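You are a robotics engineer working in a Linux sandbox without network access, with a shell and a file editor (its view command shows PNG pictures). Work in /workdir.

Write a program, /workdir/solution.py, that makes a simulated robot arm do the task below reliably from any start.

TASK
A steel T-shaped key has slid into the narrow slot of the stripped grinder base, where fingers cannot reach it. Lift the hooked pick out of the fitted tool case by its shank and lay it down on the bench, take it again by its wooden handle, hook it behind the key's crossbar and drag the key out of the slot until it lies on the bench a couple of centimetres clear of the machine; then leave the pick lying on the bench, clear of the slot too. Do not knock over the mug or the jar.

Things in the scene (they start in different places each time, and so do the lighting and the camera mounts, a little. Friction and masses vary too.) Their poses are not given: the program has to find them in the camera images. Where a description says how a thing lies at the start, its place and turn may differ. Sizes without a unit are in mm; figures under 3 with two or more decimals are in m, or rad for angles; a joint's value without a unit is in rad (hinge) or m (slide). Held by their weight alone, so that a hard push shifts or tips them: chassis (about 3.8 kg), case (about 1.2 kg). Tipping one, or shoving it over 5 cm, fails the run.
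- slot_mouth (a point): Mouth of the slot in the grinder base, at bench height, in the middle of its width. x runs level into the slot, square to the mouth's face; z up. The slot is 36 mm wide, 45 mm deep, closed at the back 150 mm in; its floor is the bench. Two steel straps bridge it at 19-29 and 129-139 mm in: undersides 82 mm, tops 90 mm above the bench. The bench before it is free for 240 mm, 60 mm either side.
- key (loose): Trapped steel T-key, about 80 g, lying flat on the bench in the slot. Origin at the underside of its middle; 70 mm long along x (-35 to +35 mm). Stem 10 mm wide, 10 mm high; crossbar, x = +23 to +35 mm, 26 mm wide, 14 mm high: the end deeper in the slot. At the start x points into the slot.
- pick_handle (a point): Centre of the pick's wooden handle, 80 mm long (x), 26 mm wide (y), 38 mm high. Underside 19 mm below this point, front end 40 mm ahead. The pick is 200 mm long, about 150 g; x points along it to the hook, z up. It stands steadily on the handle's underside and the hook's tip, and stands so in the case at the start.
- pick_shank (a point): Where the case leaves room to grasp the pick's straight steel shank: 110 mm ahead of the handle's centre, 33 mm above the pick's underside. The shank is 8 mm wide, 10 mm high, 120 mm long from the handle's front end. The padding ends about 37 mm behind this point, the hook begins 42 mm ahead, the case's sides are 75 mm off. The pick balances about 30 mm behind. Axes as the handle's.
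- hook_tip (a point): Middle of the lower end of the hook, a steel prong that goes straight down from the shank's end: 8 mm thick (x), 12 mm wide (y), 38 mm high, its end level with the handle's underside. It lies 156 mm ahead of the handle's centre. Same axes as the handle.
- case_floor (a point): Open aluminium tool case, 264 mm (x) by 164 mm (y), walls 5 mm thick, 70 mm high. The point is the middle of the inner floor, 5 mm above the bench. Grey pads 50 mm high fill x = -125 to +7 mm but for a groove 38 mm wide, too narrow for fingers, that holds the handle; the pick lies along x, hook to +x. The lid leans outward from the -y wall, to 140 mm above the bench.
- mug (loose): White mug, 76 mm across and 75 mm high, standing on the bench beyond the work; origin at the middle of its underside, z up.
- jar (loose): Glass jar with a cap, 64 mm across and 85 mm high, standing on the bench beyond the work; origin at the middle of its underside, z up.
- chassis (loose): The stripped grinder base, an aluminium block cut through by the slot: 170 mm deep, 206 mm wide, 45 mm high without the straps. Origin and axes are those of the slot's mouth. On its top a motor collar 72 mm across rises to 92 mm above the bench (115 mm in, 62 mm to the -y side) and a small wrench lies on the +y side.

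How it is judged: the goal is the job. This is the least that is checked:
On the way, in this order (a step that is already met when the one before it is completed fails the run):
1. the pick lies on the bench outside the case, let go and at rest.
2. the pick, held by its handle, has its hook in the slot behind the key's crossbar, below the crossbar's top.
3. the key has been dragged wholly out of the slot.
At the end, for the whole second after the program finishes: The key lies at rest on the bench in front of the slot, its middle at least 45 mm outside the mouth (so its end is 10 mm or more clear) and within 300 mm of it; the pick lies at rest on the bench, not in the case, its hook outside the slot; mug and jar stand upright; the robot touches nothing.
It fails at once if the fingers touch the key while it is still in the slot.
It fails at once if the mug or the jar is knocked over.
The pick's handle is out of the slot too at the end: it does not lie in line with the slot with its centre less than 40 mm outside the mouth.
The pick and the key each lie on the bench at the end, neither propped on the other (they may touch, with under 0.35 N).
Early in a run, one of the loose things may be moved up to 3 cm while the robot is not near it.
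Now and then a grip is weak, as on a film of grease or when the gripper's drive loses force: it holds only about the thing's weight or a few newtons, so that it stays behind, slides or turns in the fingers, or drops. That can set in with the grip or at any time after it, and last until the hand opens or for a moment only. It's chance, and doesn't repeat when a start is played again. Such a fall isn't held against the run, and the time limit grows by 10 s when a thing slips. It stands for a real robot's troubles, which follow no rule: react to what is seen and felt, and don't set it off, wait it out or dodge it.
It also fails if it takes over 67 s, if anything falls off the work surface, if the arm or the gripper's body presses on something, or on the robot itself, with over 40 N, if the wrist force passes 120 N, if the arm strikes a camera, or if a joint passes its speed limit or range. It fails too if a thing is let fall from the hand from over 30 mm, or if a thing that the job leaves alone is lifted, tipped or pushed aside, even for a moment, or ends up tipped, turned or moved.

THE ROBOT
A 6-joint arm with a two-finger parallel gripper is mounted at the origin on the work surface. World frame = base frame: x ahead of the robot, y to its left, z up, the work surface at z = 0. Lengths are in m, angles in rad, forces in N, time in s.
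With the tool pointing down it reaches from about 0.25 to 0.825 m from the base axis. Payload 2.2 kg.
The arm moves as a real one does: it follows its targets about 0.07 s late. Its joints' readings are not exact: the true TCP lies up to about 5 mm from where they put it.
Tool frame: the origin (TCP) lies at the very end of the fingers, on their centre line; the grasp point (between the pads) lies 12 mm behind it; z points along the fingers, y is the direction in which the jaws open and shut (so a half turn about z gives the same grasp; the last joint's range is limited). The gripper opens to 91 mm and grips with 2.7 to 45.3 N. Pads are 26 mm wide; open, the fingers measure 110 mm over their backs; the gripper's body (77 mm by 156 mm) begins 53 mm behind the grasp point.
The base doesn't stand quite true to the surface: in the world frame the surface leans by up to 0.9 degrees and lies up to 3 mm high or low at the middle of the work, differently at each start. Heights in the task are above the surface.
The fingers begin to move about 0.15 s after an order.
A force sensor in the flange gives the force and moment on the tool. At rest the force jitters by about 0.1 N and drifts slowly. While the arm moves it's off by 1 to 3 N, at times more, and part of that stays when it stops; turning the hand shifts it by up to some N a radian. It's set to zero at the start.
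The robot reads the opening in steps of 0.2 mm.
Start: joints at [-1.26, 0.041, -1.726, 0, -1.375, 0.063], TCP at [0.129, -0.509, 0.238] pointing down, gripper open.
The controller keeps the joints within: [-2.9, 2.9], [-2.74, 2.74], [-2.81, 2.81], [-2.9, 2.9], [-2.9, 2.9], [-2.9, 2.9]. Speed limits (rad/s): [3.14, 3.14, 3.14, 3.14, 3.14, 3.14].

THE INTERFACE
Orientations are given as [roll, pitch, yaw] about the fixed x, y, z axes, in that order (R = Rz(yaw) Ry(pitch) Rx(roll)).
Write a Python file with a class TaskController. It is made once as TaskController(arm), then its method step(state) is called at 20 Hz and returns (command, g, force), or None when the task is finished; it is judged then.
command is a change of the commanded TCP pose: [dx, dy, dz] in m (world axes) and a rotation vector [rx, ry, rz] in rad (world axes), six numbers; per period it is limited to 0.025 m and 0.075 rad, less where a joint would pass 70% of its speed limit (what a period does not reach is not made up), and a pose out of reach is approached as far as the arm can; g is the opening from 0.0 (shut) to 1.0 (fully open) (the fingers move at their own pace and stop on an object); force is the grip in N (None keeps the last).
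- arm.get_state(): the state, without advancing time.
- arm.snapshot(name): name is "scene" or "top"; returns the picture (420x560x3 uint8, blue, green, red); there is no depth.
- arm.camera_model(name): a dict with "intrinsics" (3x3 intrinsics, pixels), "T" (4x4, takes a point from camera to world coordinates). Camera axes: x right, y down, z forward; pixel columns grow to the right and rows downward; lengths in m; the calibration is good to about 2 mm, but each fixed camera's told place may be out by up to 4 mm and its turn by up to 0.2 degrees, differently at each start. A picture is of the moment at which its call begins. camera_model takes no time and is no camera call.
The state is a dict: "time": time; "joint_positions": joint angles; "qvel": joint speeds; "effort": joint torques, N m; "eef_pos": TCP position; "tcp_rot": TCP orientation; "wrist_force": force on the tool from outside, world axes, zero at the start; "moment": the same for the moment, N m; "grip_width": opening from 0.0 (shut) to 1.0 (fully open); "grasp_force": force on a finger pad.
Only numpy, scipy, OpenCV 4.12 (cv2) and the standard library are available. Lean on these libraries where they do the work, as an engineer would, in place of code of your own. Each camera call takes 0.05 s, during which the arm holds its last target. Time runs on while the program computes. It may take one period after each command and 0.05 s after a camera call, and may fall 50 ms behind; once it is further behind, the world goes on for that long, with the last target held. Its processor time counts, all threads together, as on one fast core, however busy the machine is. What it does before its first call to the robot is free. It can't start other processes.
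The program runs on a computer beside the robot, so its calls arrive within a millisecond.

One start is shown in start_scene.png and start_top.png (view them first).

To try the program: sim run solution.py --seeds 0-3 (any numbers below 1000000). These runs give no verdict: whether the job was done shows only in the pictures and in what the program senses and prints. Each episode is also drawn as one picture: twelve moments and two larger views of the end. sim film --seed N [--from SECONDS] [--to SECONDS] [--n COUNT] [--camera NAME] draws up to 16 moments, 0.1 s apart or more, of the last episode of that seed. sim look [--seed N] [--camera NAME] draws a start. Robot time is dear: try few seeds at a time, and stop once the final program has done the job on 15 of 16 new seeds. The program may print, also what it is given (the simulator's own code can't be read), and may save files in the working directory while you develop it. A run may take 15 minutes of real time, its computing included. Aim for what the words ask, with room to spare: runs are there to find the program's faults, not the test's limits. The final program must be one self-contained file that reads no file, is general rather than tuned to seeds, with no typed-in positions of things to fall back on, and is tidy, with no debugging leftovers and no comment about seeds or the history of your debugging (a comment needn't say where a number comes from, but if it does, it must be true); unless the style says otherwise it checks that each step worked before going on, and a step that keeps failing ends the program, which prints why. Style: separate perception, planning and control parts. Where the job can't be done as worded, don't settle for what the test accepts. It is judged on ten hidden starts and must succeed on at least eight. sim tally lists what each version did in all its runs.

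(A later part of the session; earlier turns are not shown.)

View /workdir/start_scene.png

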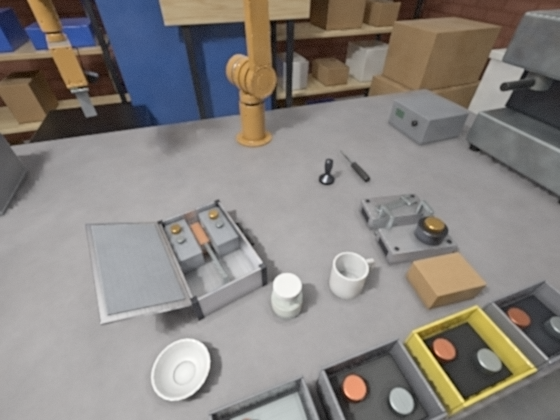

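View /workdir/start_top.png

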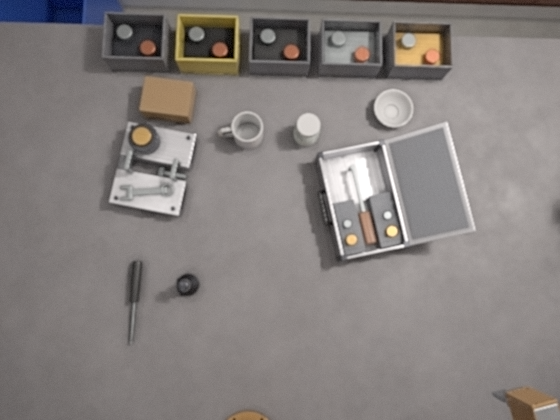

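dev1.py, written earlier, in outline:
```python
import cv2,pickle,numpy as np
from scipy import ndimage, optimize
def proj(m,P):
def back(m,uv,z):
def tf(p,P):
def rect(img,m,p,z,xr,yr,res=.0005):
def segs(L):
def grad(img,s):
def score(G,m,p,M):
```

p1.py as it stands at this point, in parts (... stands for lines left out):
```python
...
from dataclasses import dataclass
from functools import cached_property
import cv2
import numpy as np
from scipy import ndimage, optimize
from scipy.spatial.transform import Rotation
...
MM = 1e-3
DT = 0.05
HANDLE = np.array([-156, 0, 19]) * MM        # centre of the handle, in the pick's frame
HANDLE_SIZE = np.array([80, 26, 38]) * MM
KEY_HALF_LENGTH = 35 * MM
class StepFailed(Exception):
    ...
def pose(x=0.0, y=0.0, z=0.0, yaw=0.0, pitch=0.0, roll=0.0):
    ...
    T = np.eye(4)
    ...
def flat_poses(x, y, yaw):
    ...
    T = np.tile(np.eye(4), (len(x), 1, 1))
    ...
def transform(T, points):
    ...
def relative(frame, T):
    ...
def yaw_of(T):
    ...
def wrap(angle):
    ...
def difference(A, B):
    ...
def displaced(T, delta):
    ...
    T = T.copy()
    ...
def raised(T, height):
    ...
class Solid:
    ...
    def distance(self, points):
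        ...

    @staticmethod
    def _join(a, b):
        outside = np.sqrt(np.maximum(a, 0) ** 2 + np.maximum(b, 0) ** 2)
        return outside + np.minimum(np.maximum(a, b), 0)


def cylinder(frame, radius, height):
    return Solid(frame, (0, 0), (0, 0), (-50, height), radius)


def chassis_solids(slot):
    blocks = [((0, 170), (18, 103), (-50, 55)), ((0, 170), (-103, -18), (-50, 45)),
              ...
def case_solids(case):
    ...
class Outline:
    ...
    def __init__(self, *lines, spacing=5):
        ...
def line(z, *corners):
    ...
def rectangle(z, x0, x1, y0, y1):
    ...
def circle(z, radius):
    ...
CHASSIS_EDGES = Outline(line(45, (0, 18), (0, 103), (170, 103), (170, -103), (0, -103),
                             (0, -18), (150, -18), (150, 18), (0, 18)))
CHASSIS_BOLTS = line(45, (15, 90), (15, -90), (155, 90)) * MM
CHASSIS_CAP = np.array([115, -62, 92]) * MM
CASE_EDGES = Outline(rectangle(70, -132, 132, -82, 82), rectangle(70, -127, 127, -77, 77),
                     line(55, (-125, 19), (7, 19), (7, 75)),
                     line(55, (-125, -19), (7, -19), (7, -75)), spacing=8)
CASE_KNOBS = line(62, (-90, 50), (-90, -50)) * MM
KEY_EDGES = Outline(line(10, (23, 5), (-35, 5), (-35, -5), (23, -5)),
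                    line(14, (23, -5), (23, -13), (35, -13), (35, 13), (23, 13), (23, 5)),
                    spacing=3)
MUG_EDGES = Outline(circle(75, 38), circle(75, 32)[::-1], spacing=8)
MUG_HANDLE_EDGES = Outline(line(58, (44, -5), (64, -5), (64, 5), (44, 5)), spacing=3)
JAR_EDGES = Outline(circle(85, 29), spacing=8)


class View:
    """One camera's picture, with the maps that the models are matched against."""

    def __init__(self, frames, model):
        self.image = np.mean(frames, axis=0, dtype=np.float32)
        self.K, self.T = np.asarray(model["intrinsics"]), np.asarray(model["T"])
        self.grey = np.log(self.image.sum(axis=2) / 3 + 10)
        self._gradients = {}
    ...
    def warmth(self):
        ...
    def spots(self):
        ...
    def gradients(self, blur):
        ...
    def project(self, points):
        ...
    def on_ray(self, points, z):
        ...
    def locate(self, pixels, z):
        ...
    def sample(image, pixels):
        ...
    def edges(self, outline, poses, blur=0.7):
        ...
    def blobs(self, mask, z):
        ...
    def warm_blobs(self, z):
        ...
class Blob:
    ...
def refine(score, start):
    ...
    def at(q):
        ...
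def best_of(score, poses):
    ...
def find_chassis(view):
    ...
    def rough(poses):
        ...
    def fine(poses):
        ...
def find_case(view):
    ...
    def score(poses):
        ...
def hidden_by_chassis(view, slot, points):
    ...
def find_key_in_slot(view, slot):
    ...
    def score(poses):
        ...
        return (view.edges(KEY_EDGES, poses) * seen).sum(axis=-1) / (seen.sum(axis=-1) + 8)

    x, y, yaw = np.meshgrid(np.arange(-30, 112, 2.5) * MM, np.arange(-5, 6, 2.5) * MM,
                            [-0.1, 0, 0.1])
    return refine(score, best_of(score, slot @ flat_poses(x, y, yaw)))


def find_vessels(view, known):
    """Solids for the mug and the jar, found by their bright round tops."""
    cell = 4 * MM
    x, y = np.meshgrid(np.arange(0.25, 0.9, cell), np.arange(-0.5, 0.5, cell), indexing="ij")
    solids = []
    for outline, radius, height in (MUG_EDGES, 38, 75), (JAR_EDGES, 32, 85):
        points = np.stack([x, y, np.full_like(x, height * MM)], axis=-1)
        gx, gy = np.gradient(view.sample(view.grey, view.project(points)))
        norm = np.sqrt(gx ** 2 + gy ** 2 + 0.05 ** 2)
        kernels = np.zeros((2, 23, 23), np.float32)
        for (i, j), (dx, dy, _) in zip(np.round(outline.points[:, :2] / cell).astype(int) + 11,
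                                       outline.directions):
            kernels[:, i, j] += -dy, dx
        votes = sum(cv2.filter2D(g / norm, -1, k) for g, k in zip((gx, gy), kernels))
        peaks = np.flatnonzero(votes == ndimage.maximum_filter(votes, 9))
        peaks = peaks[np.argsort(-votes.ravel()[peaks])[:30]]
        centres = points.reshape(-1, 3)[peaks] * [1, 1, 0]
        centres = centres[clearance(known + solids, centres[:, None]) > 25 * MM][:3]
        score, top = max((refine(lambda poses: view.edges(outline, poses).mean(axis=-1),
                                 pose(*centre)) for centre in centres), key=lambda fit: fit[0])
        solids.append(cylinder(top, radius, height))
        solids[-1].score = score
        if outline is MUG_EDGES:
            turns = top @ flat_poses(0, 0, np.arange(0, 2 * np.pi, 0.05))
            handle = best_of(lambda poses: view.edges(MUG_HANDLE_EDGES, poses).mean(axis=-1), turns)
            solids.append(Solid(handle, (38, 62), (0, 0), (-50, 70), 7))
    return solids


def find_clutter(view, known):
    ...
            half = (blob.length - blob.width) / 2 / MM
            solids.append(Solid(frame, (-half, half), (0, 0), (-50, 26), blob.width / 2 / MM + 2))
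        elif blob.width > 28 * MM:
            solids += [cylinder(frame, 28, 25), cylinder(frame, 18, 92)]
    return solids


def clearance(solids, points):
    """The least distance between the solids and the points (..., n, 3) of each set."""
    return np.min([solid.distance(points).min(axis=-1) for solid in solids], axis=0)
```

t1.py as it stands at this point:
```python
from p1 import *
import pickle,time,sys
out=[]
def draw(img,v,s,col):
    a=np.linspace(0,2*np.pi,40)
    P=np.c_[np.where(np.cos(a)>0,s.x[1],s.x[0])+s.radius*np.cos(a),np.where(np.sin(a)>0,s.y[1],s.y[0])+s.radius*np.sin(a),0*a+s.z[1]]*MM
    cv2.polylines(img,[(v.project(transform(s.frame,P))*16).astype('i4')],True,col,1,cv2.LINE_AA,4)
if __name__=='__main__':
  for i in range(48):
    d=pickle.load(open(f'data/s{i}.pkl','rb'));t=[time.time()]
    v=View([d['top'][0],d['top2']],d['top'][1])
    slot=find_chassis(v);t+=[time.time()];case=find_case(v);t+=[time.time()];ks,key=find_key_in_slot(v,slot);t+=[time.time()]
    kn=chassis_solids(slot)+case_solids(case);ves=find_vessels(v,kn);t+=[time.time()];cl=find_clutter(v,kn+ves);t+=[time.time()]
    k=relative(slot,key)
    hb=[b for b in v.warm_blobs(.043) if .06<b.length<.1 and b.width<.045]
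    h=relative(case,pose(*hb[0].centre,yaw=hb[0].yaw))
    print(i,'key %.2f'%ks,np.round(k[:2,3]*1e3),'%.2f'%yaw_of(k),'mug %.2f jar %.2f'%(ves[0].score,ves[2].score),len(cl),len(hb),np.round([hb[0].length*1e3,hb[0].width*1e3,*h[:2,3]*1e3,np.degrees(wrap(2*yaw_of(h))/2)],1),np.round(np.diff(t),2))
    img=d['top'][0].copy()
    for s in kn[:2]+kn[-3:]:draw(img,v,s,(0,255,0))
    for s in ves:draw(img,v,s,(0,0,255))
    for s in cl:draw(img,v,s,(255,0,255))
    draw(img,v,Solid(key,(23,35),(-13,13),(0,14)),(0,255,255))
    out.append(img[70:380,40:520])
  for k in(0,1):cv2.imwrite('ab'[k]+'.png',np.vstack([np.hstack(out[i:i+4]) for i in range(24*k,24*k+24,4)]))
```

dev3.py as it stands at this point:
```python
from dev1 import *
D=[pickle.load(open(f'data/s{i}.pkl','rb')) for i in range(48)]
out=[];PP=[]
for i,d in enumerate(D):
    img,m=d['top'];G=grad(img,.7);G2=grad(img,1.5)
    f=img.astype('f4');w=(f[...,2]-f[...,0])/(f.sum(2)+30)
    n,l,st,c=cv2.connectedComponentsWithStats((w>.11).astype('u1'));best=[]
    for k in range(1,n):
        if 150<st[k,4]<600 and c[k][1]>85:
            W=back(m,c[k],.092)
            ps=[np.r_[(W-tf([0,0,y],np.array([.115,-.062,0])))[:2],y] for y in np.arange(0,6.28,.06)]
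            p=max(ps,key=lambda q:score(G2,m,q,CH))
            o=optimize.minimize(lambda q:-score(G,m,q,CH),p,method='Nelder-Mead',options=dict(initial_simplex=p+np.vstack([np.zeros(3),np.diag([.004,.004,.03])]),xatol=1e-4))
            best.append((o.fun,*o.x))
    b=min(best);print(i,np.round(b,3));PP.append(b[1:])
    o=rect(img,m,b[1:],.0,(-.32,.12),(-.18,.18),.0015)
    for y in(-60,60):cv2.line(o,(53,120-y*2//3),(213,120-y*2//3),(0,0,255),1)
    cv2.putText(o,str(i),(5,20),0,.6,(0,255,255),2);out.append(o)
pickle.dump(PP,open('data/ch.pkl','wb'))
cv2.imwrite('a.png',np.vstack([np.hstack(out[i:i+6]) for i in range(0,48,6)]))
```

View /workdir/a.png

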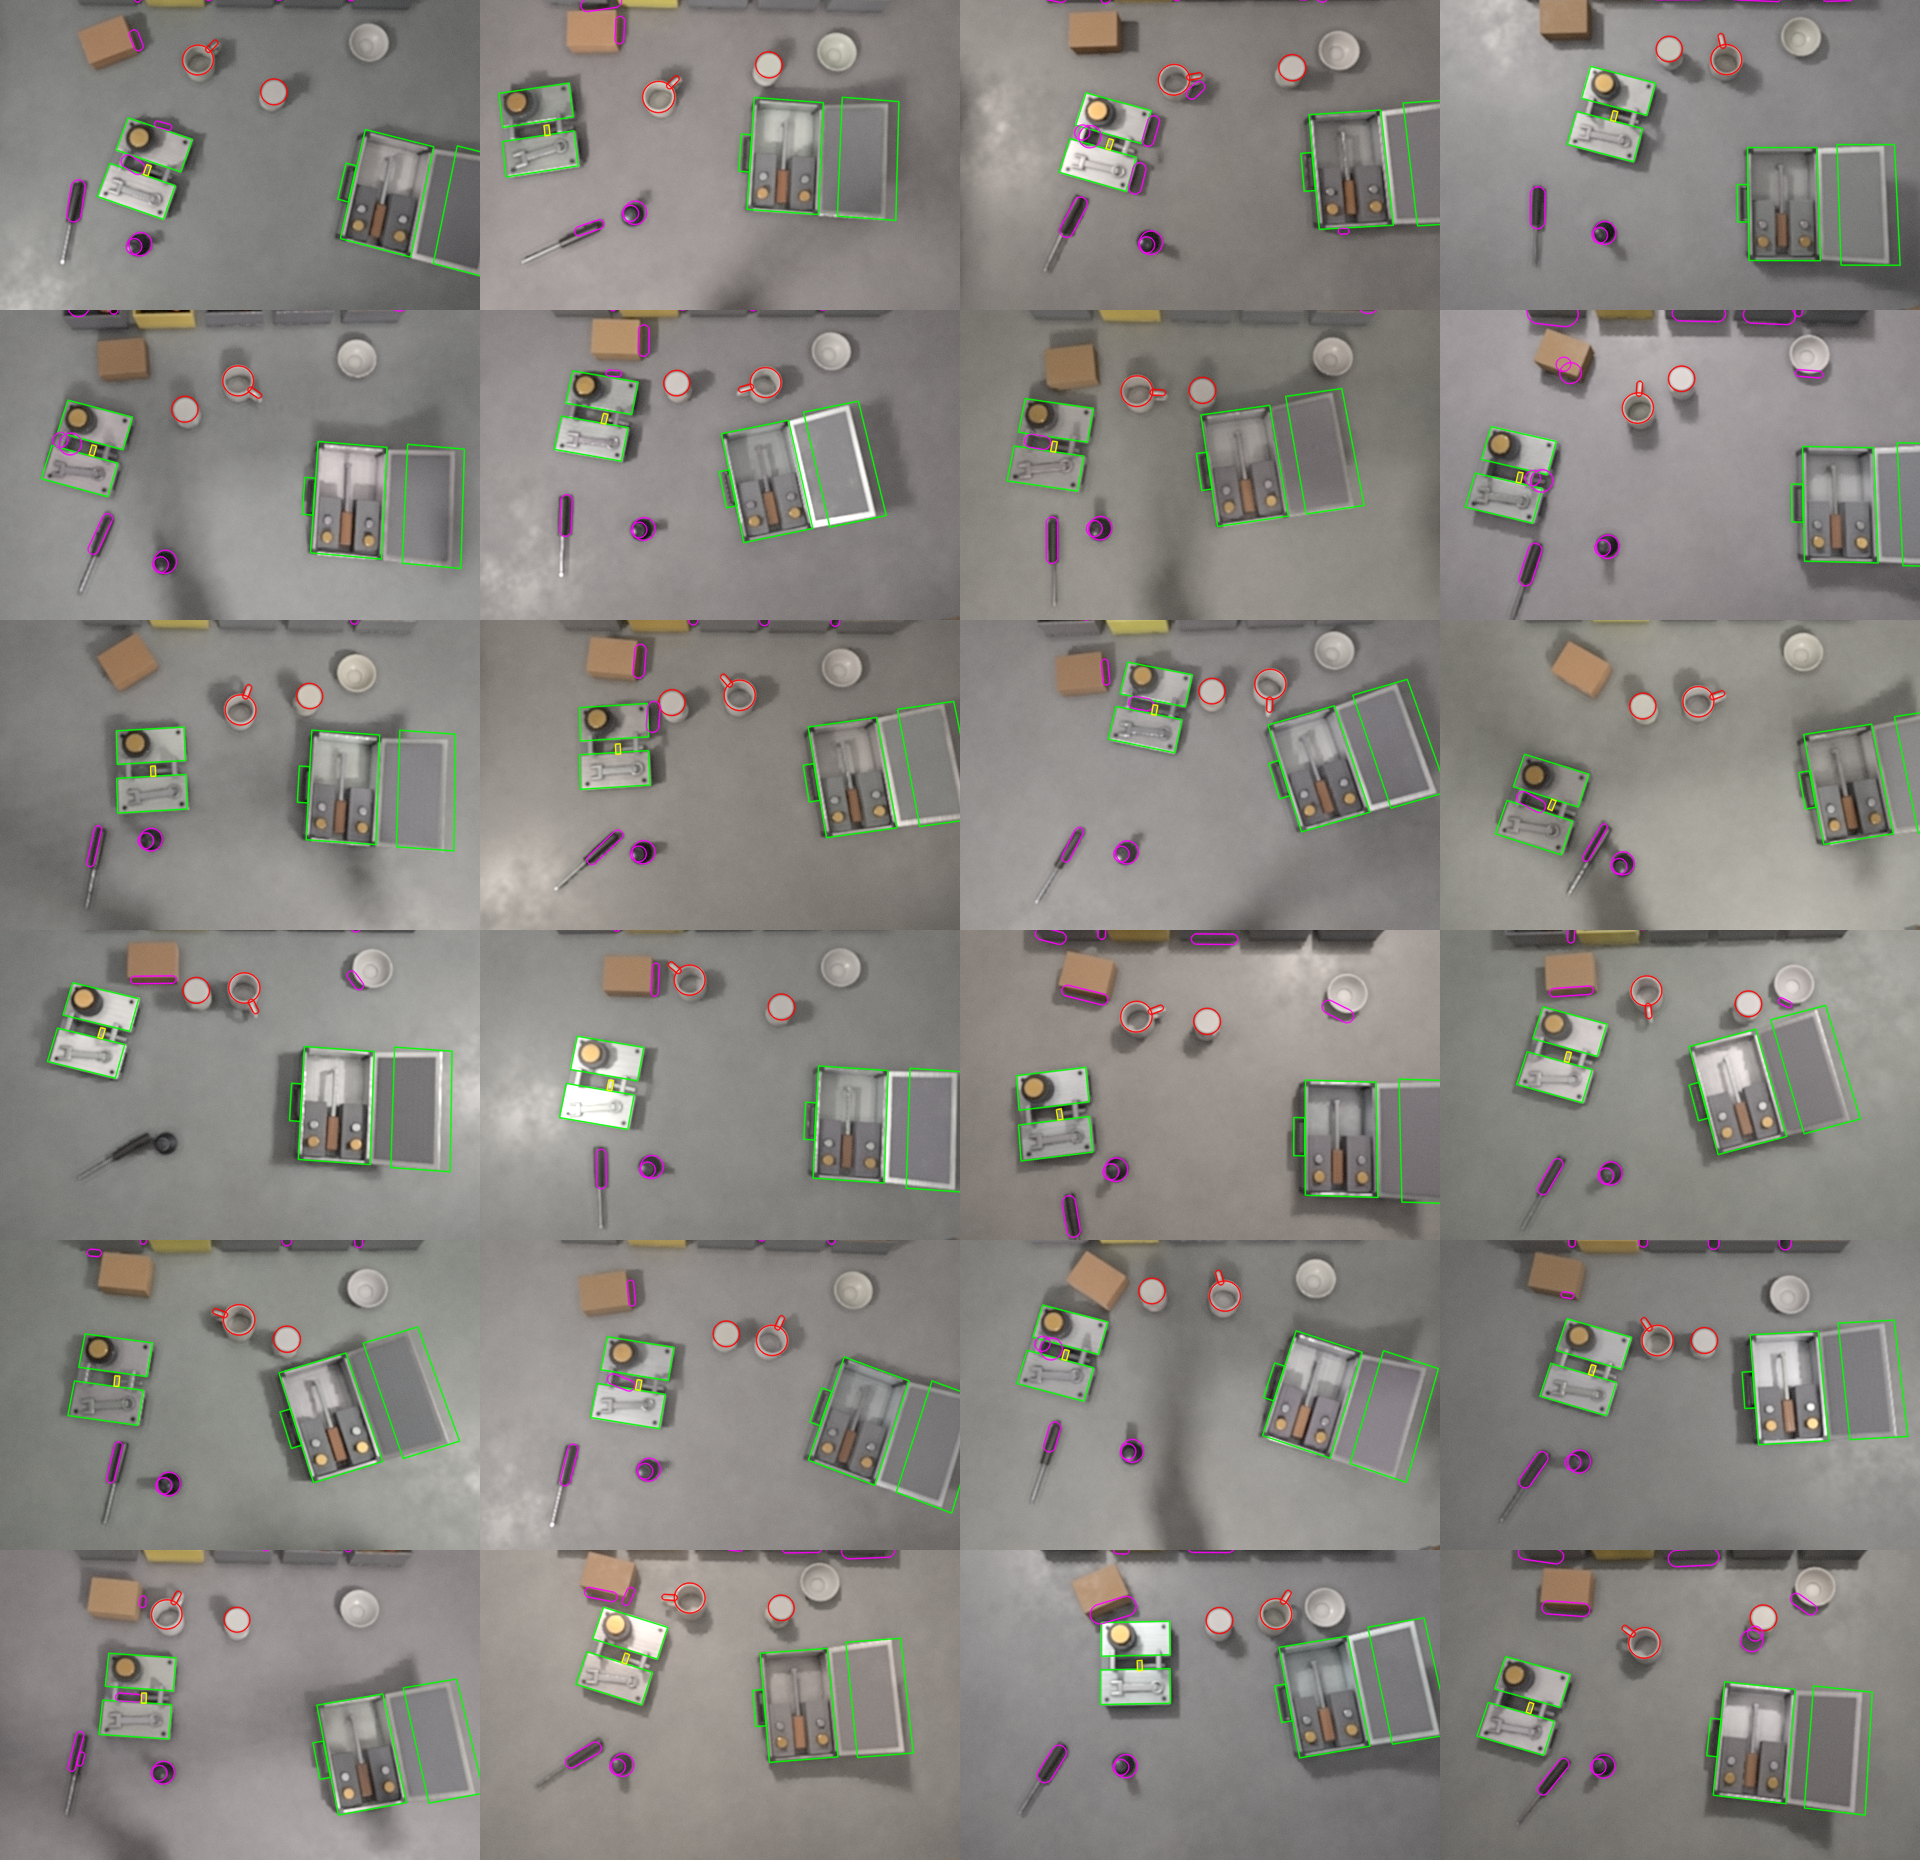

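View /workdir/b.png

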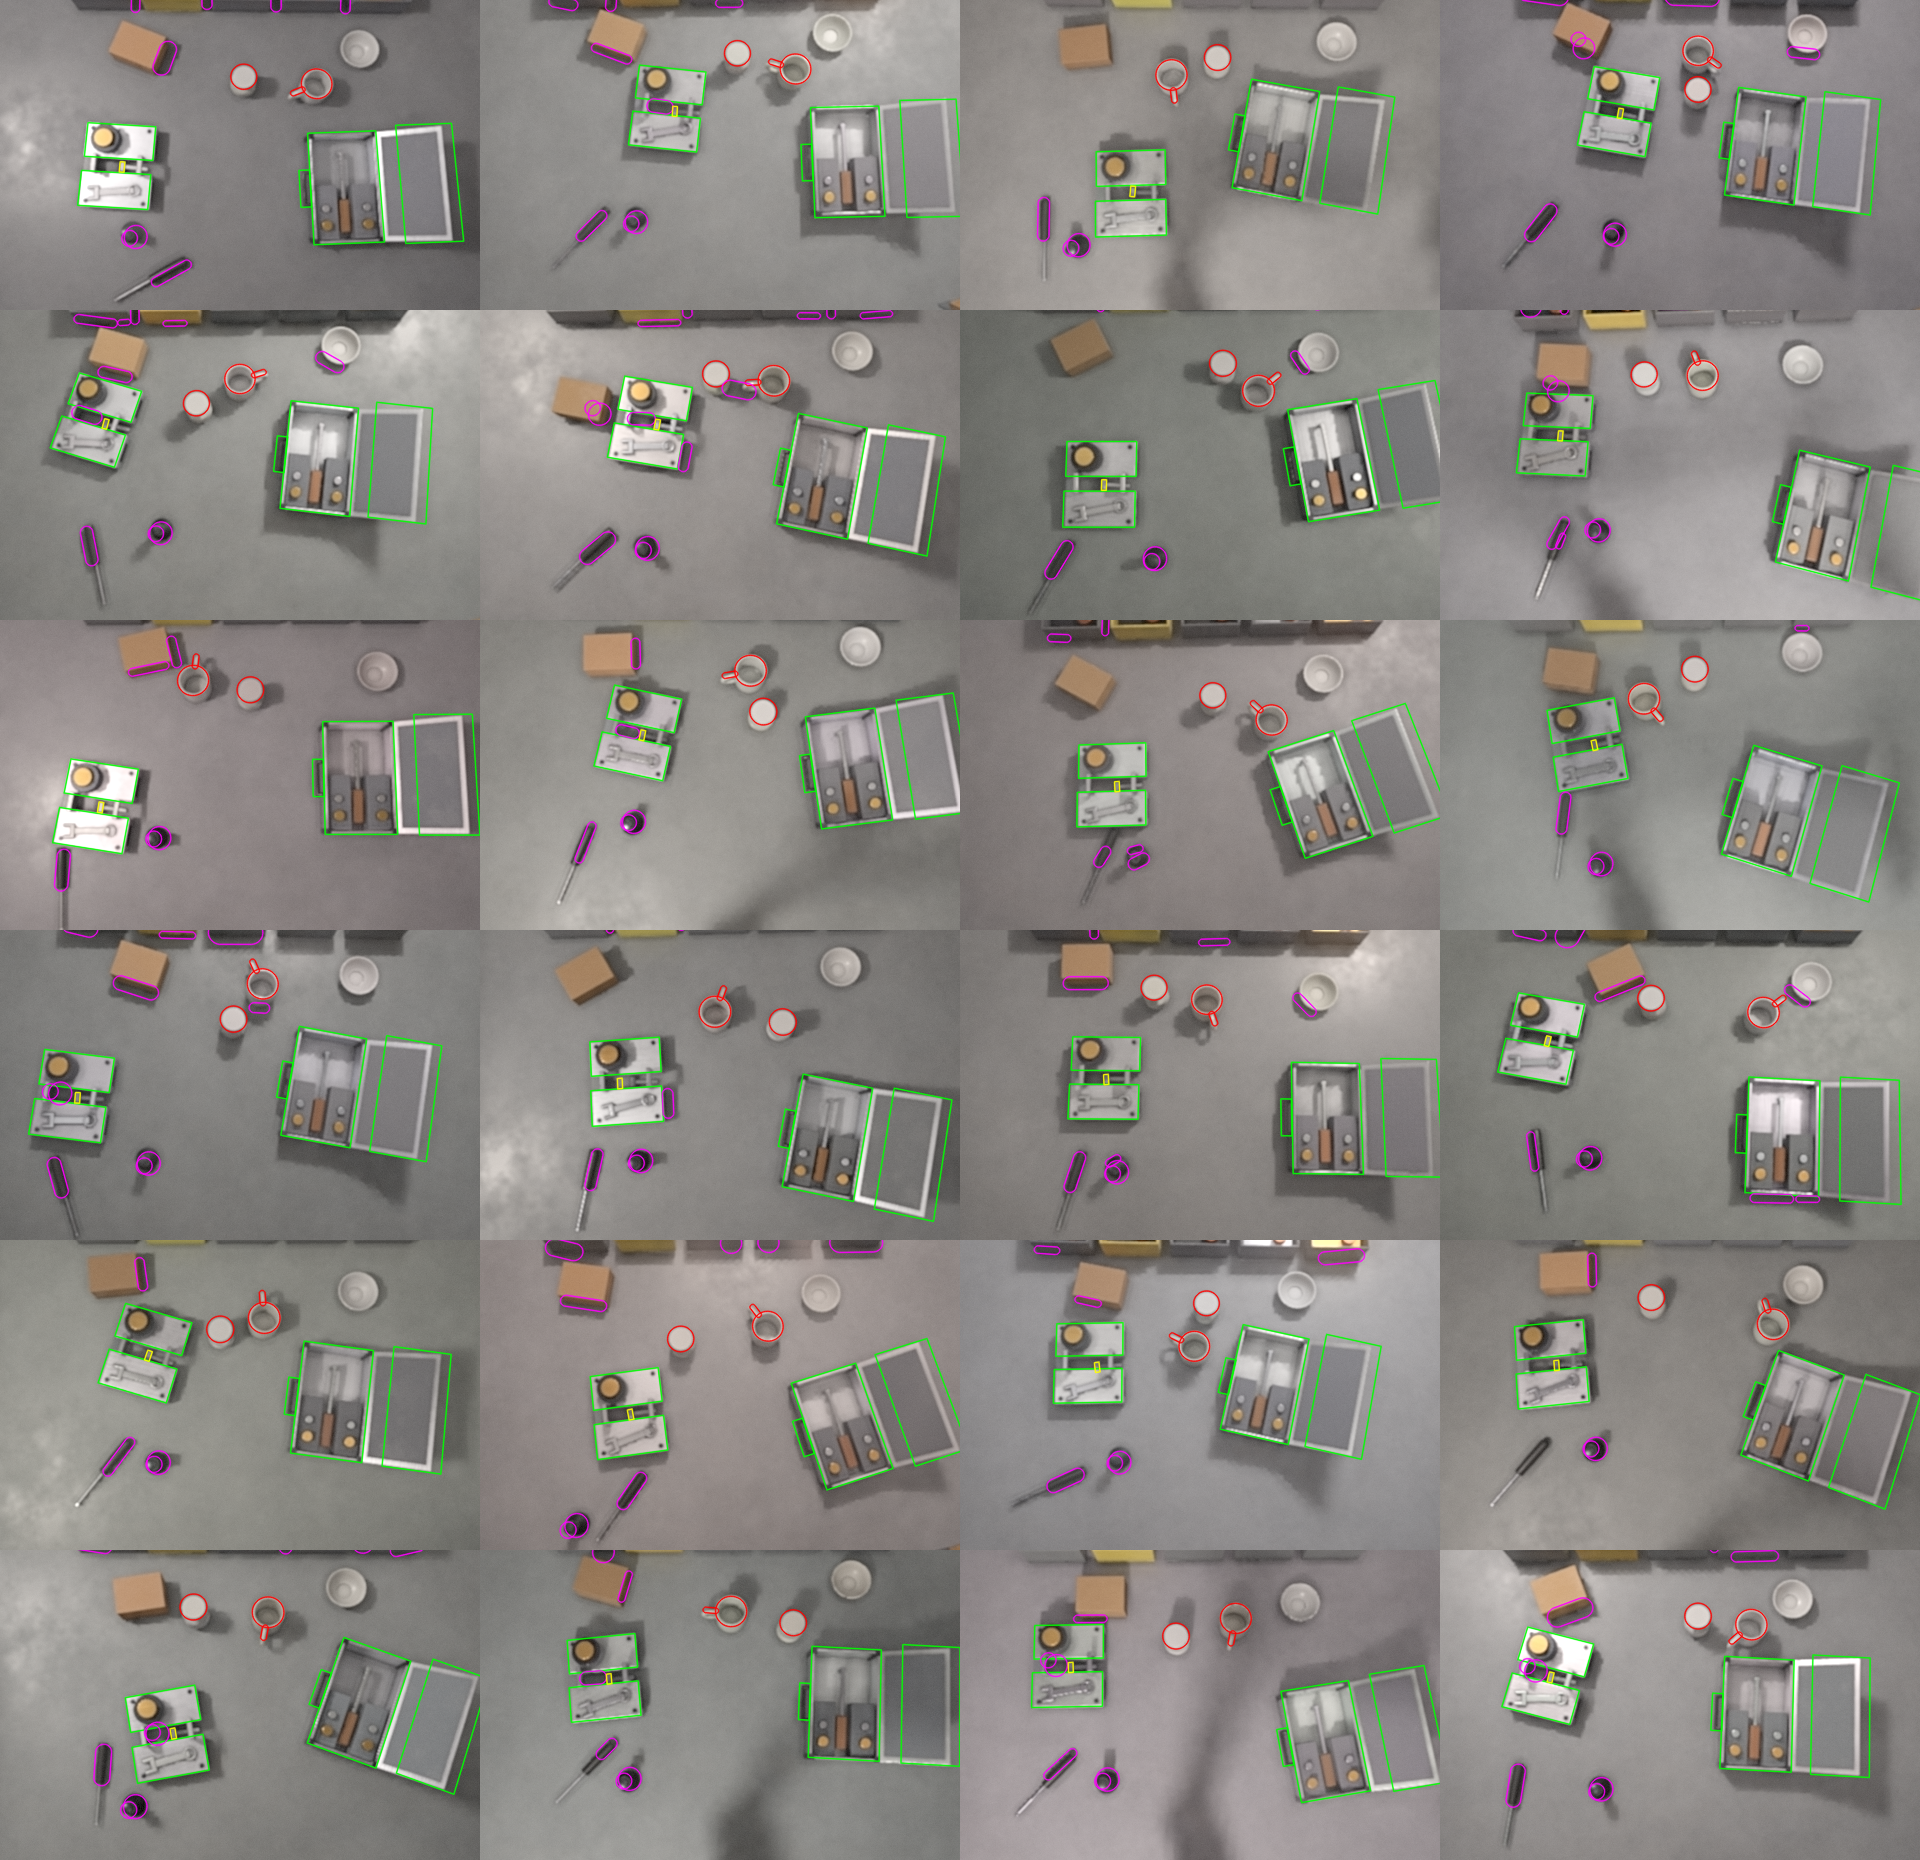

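```bash
cd /workdir; python3 - <<'E'
s=open('p1.py').read()
a=s.index('def find_vessels');
s=s[:a].replace("JAR_EDGES = Outline(circle(85, 29), spacing=8)\n","""JAR_EDGES = Outline(circle(85, 29), spacing=8)
TAMPER_EDGES = Outline(circle(8, 26)[::-1], spacing=8)
DRIVER_EDGES = Outline(rectangle(12, -48, 48, -11, 11)[::-1], spacing=8)
DRIVER_BLADE_EDGES = Outline(line(10, (55, -4), (150, -4), (150, 4), (55, 4)), spacing=8)
""")
s=s.replace("""def cylinder(""","""def clearance(solids, points):
    \"\"\"The least distance between the solids and each set of points (..., n, 3).\"\"\"
    return np.min([solid.distance(points).min(axis=-1) for solid in solids], axis=0)


def cylinder(""")
s+='''def find_outline(view, outline, known, yaws=(0.0,)):
    """The best match of an outline anywhere on the free bench, by a Hough vote of the edges."""
    cell, half = 4 * MM, 14
    x, y = np.meshgrid(np.arange(0.12, 0.86, cell), np.arange(-0.45, 0.5, cell), indexing="ij")
    points = np.stack([x, y, np.full_like(x, outline.points[0, 2])], axis=-1)
    gx, gy = np.gradient(view.sample(view.grey, view.project(points)))
    norm = np.sqrt(gx ** 2 + gy ** 2 + 0.08 ** 2)
    turns = flat_poses(0, 0, np.array(yaws))
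    votes = []
    for turn in turns:
        kernels = np.zeros((2, 2 * half + 1, 2 * half + 1), np.float32)
        i, j, _ = np.round(transform(turn, outline.points) / cell).astype(int).T + half
        dx, dy, _ = transform(turn, outline.directions).T
        kernels[0, i, j], kernels[1, i, j] = -dy, dx
        votes.append(sum(cv2.filter2D(g / norm, -1, k) for g, k in zip((gx, gy), kernels)))
    best_turn, votes = np.argmax(votes, axis=0).ravel(), np.max(votes, axis=0)
    peaks = np.flatnonzero(votes == ndimage.maximum_filter(votes, 9))
    peaks = peaks[np.argsort(-votes.ravel()[peaks])[:30]]
    guesses = flat_poses(x.ravel()[peaks], y.ravel()[peaks], 0) @ turns[best_turn[peaks]]
    guesses = guesses[clearance(known, guesses[:, None, :3, 3]) > 20 * MM][:2]
    return max((refine(lambda poses: view.edges(outline, poses).mean(axis=-1), guess)
                for guess in guesses), key=lambda fit: fit[0], default=(0, None))


def find_bystanders(view, known):
    """Solids for the mug, the jar, the tamper and the screwdriver, as far as they are seen."""
    solids = []
    score, mug = find_outline(view, MUG_EDGES, known)
    SC.append(score)
    if score > 0.45:
        turns = mug @ flat_poses(0, 0, np.arange(0, 2 * np.pi, 0.05))
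        mug = best_of(lambda poses: view.edges(MUG_HANDLE_EDGES, poses).mean(axis=-1), turns)
        solids += [cylinder(mug, 38, 75), Solid(mug, (38, 62), (0, 0), (-50, 70), 7)]
    score, jar = find_outline(view, JAR_EDGES, known + solids)
    SC.append(score)
    if score > 0.45:
        solids += [cylinder(jar, 32, 85)]
    score, tamper = find_outline(view, TAMPER_EDGES, known + solids)
    SC.append(score)
    if score > 0.6:
        solids += [cylinder(tamper, 27, 25), cylinder(tamper, 16, 92)]
    score, driver = find_outline(view, DRIVER_EDGES, known + solids, np.arange(0, np.pi, 0.17))
    SC.append(score)
    if score > 0.6:
        ends = driver @ flat_poses(0, 0, np.add.outer([0, np.pi], np.linspace(-0.06, 0.06, 7)))
        driver = best_of(lambda poses: np.abs(view.edges(DRIVER_BLADE_EDGES, poses)).mean(axis=-1),
                         ends)
        solids += [Solid(driver, (-38, 38), (0, 0), (-50, 25), 12),
                   Solid(driver, (48, 160), (0, 0), (-50, 16), 5)]
    return solids
SC=[]
'''
open('p1.py','w').write(s)
t=open('t1.py').read()
t=t.replace("ves=find_vessels(v,kn);t+=[time.time()];cl=find_clutter(v,kn+ves)","SC.clear();ves=find_bystanders(v,kn);cl=[]").replace("'mug %.2f jar %.2f'%(ves[0].score,ves[2].score),len(cl)","np.round(SC,2)").replace("np.round([hb[0].length*1e3,hb[0].width*1e3,*h[:2,3]*1e3,np.degrees(wrap(2*yaw_of(h))/2)],1),","")
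t=t.replace("out.append(img[70:380,40:520])","out.append(img[70:380,40:360])").replace("for k in(0,1):cv2.imwrite('ab'[k]+'.png',np.vstack([np.hstack(out[i:i+4]) for i in range(24*k,24*k+24,4)]))","cv2.imwrite('a.png',np.vstack([np.hstack(out[i:i+7]) for i in range(0,42,7)]))")
open('t1.py','w').write(t)
E
OMP_NUM_THREADS=1 python3 t1.py
python3 - <<'E'
from dev1 import *
PP=pickle.load(open('data/ch.pkl','rb'));o=[]
for i in (37,42,43,16,1,25):
    d=pickle.load(open(f'data/s{i}.pkl','rb'));o.append(rect(d['top'][0],d['top'][1],PP[i],.012,(-.02,.16),(-.04,.04),.0004))
cv2.imwrite('b.png',np.vstack([np.hstack(o[:3]),np.hstack(o[3:])]))
E
```

View /workdir/a.png

View /workdir/b.png

```text
0 key 0.70 [57.  3.] 0.03 [0.73 0.82 0.85 0.87] 2 [0.04 0.01 0.02 0.16]
1 key 0.54 [47. -1.] -0.01 [0.8  0.79 0.93 0.79] 1 [0.03 0.01 0.02 0.17]
2 key 0.68 [53.  3.] -0.01 [0.84 0.88 0.92 0.9 ] 2 [0.03 0.02 0.02 0.17]
3 key 0.70 [55. -0.] 0.02 [0.75 0.82 0.97 0.84] 1 [0.03 0.01 0.01 0.16]
4 key 0.60 [53.  1.] 0.01 [0.73 0.84 0.96 0.83] 1 [0.03 0.01 0.02 0.16]
5 key 0.64 [45.  1.] -0.04 [0.75 0.87 0.9  0.92] 1 [0.03 0.01 0.02 0.17]
6 key 0.70 [59.  1.] -0.00 [0.7  0.86 0.95 0.91] 2 [0.03 0.01 0.02 0.17]
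7 key 0.70 [48.  1.] 0.07 [0.76 0.84 0.97 0.88] 2 [0.03 0.01 0.02 0.17]
8 key 0.73 [58.  0.] 0.01 [0.77 0.85 0.96 0.72] 2 [0.03 0.02 0.02 0.17]
9 key 0.62 [55.  2.] 0.02 [0.77 0.82 0.83 0.8 ] 3 [0.03 0.02 0.02 0.17]
10 key 0.57 [51. -3.] 0.04 [0.71 0.85 0.77 0.85] 2 [0.03 0.01 0.02 0.16]
11 key 0.71 [44.  1.] -0.09 [0.76 0.83 0.94 0.72] 1 [0.03 0.01 0.02 0.16]
12 key 0.73 [47. -1.] -0.01 [0.77 0.85 0.86 0.85] 2 [0.03 0.01 0.02 0.16]
13 key 0.73 [44.  3.] -0.00 [0.74 0.84 0.88 0.86] 1 [0.03 0.01 0.02 0.17]
14 key 0.71 [53. -1.] 0.08 [0.8  0.86 0.93 0.91] 1 [0.03 0.01 0.02 0.16]
15 key 0.69 [51. -1.] 0.04 [0.76 0.88 0.92 0.86] 1 [0.03 0.01 0.02 0.17]
16 key 0.54 [51. -3.] 0.08 [0.77 0.86 0.97 0.85] 1 [0.03 0.02 0.02 0.17]
17 key 0.68 [47.  1.] 0.01 [0.71 0.77 0.9  0.87] 2 [0.03 0.02 0.01 0.17]
18 key 0.73 [59.  1.] 0.03 [0.72 0.85 0.95 0.82] 1 [0.03 0.01 0.02 0.16]
19 key 0.72 [47.  1.] 0.01 [0.78 0.88 0.88 0.78] 2 [0.03 0.01 0.02 0.17]
20 key 0.71 [48. -1.] 0.06 [0.66 0.83 0.96 0.6 ] 2 [0.03 0.02 0.02 0.17]
21 key 0.71 [53.  1.] -0.01 [0.71 0.78 0.92 0.79] 1 [0.03 0.01 0.02 0.16]
22 key 0.69 [50.  1.] 0.03 [0.82 0.88 0.92 0.85] 1 [0.03 0.01 0.02 0.17]
23 key 0.70 [53.  2.] 0.01 [0.79 0.9  0.94 0.91] 1 [0.03 0.01 0.02 0.17]
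24 key 0.76 [53.  0.] -0.00 [0.79 0.88 0.68 0.81] 2 [0.03 0.02 0.02 0.16]
25 key 0.59 [42. -1.] 0.06 [0.82 0.81 0.89 0.86] 1 [0.03 0.01 0.02 0.17]
26 key 0.67 [57. -1.] -0.11 [0.73 0.8  0.72 0.89] 2 [0.03 0.02 0.02 0.17]
27 key 0.73 [57. -1.] 0.01 [0.79 0.93 0.93 0.76] 1 [0.02 0.02 0.02 0.16]
28 key 0.73 [42. -1.] 0.07 [0.81 0.84 0.93 0.73] 2 [0.03 0.01 0.02 0.17]
29 key 0.75 [44. -2.] 0.00 [0.77 0.87 0.92 0.88] 1 [0.03 0.02 0.02 0.16]
30 key 0.73 [55.  2.] -0.01 [0.82 0.88 0.93 0.82] 2 [0.03 0.02 0.02 0.16]
31 key 0.68 [54. -2.] 0.01 [0.72 0.79 0.94 0.85] 1 [0.03 0.01 0.02 0.16]
32 key 0.74 [56.  3.] 0.03 [0.75 0.8  0.85 0.93] 2 [0.03 0.02 0.02 0.17]
33 key 0.65 [52.  0.] 0.03 [0.73 0.81 0.83 0.88] 2 [0.03 0.01 0.02 0.16]
34 key 0.69 [50.  1.] 0.05 [0.79 0.85 0.9  0.74] 1 [0.03 0.01 0.02 0.17]
35 key 0.66 [44. -2.] 0.03 [0.75 0.8  0.87 0.78] 1 [0.03 0.01 0.02 0.18]
36 key 0.75 [54.  1.] 0.09 [0.84 0.92 0.88 0.77] 2 [0.03 0.01 0.02 0.16]
37 key 0.50 [79.  1.] 0.00 [0.8  0.84 0.81 0.92] 2 [0.03 0.01 0.02 0.16]
38 key 0.73 [59. -2.] 0.09 [0.77 0.87 0.84 0.84] 2 [0.03 0.01 0.02 0.17]
39 key 0.74 [52.  1.] -0.03 [0.76 0.9  0.94 0.83] 1 [0.03 0.01 0.02 0.17]
40 key 0.61 [55.  3.] -0.02 [0.78 0.83 0.82 0.75] 2 [0.03 0.01 0.02 0.17]
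41 key 0.71 [57. -1.] 0.07 [0.73 0.83 0.72 0.93] 2 [0.03 0.01 0.02 0.18]
42 key 0.52 [43.  3.] 0.12 [0.81 0.82 0.88 0.81] 1 [0.03 0.01 0.02 0.17]
43 key 0.53 [52. -1.] -0.01 [0.69 0.84 0.93 0.84] 2 [0.03 0.02 0.02 0.19]
44 key 0.74 [45.  1.] 0.00 [0.79 0.89 0.84 0.87] 2 [0.03 0.01 0.02 0.18]
45 key 0.60 [51. -1.] 0.01 [0.7  0.82 0.81 0.89] 1 [0.03 0.01 0.02 0.17]
46 key 0.71 [58. -2.] 0.04 [0.7  0.79 0.92 0.87] 2 [0.03 0.02 0.02 0.17]
47 key 0.75 [60. -0.] 0.06 [0.8  0.85 0.96 0.84] 1 [0.03 0.01 0.02 0.15]
```

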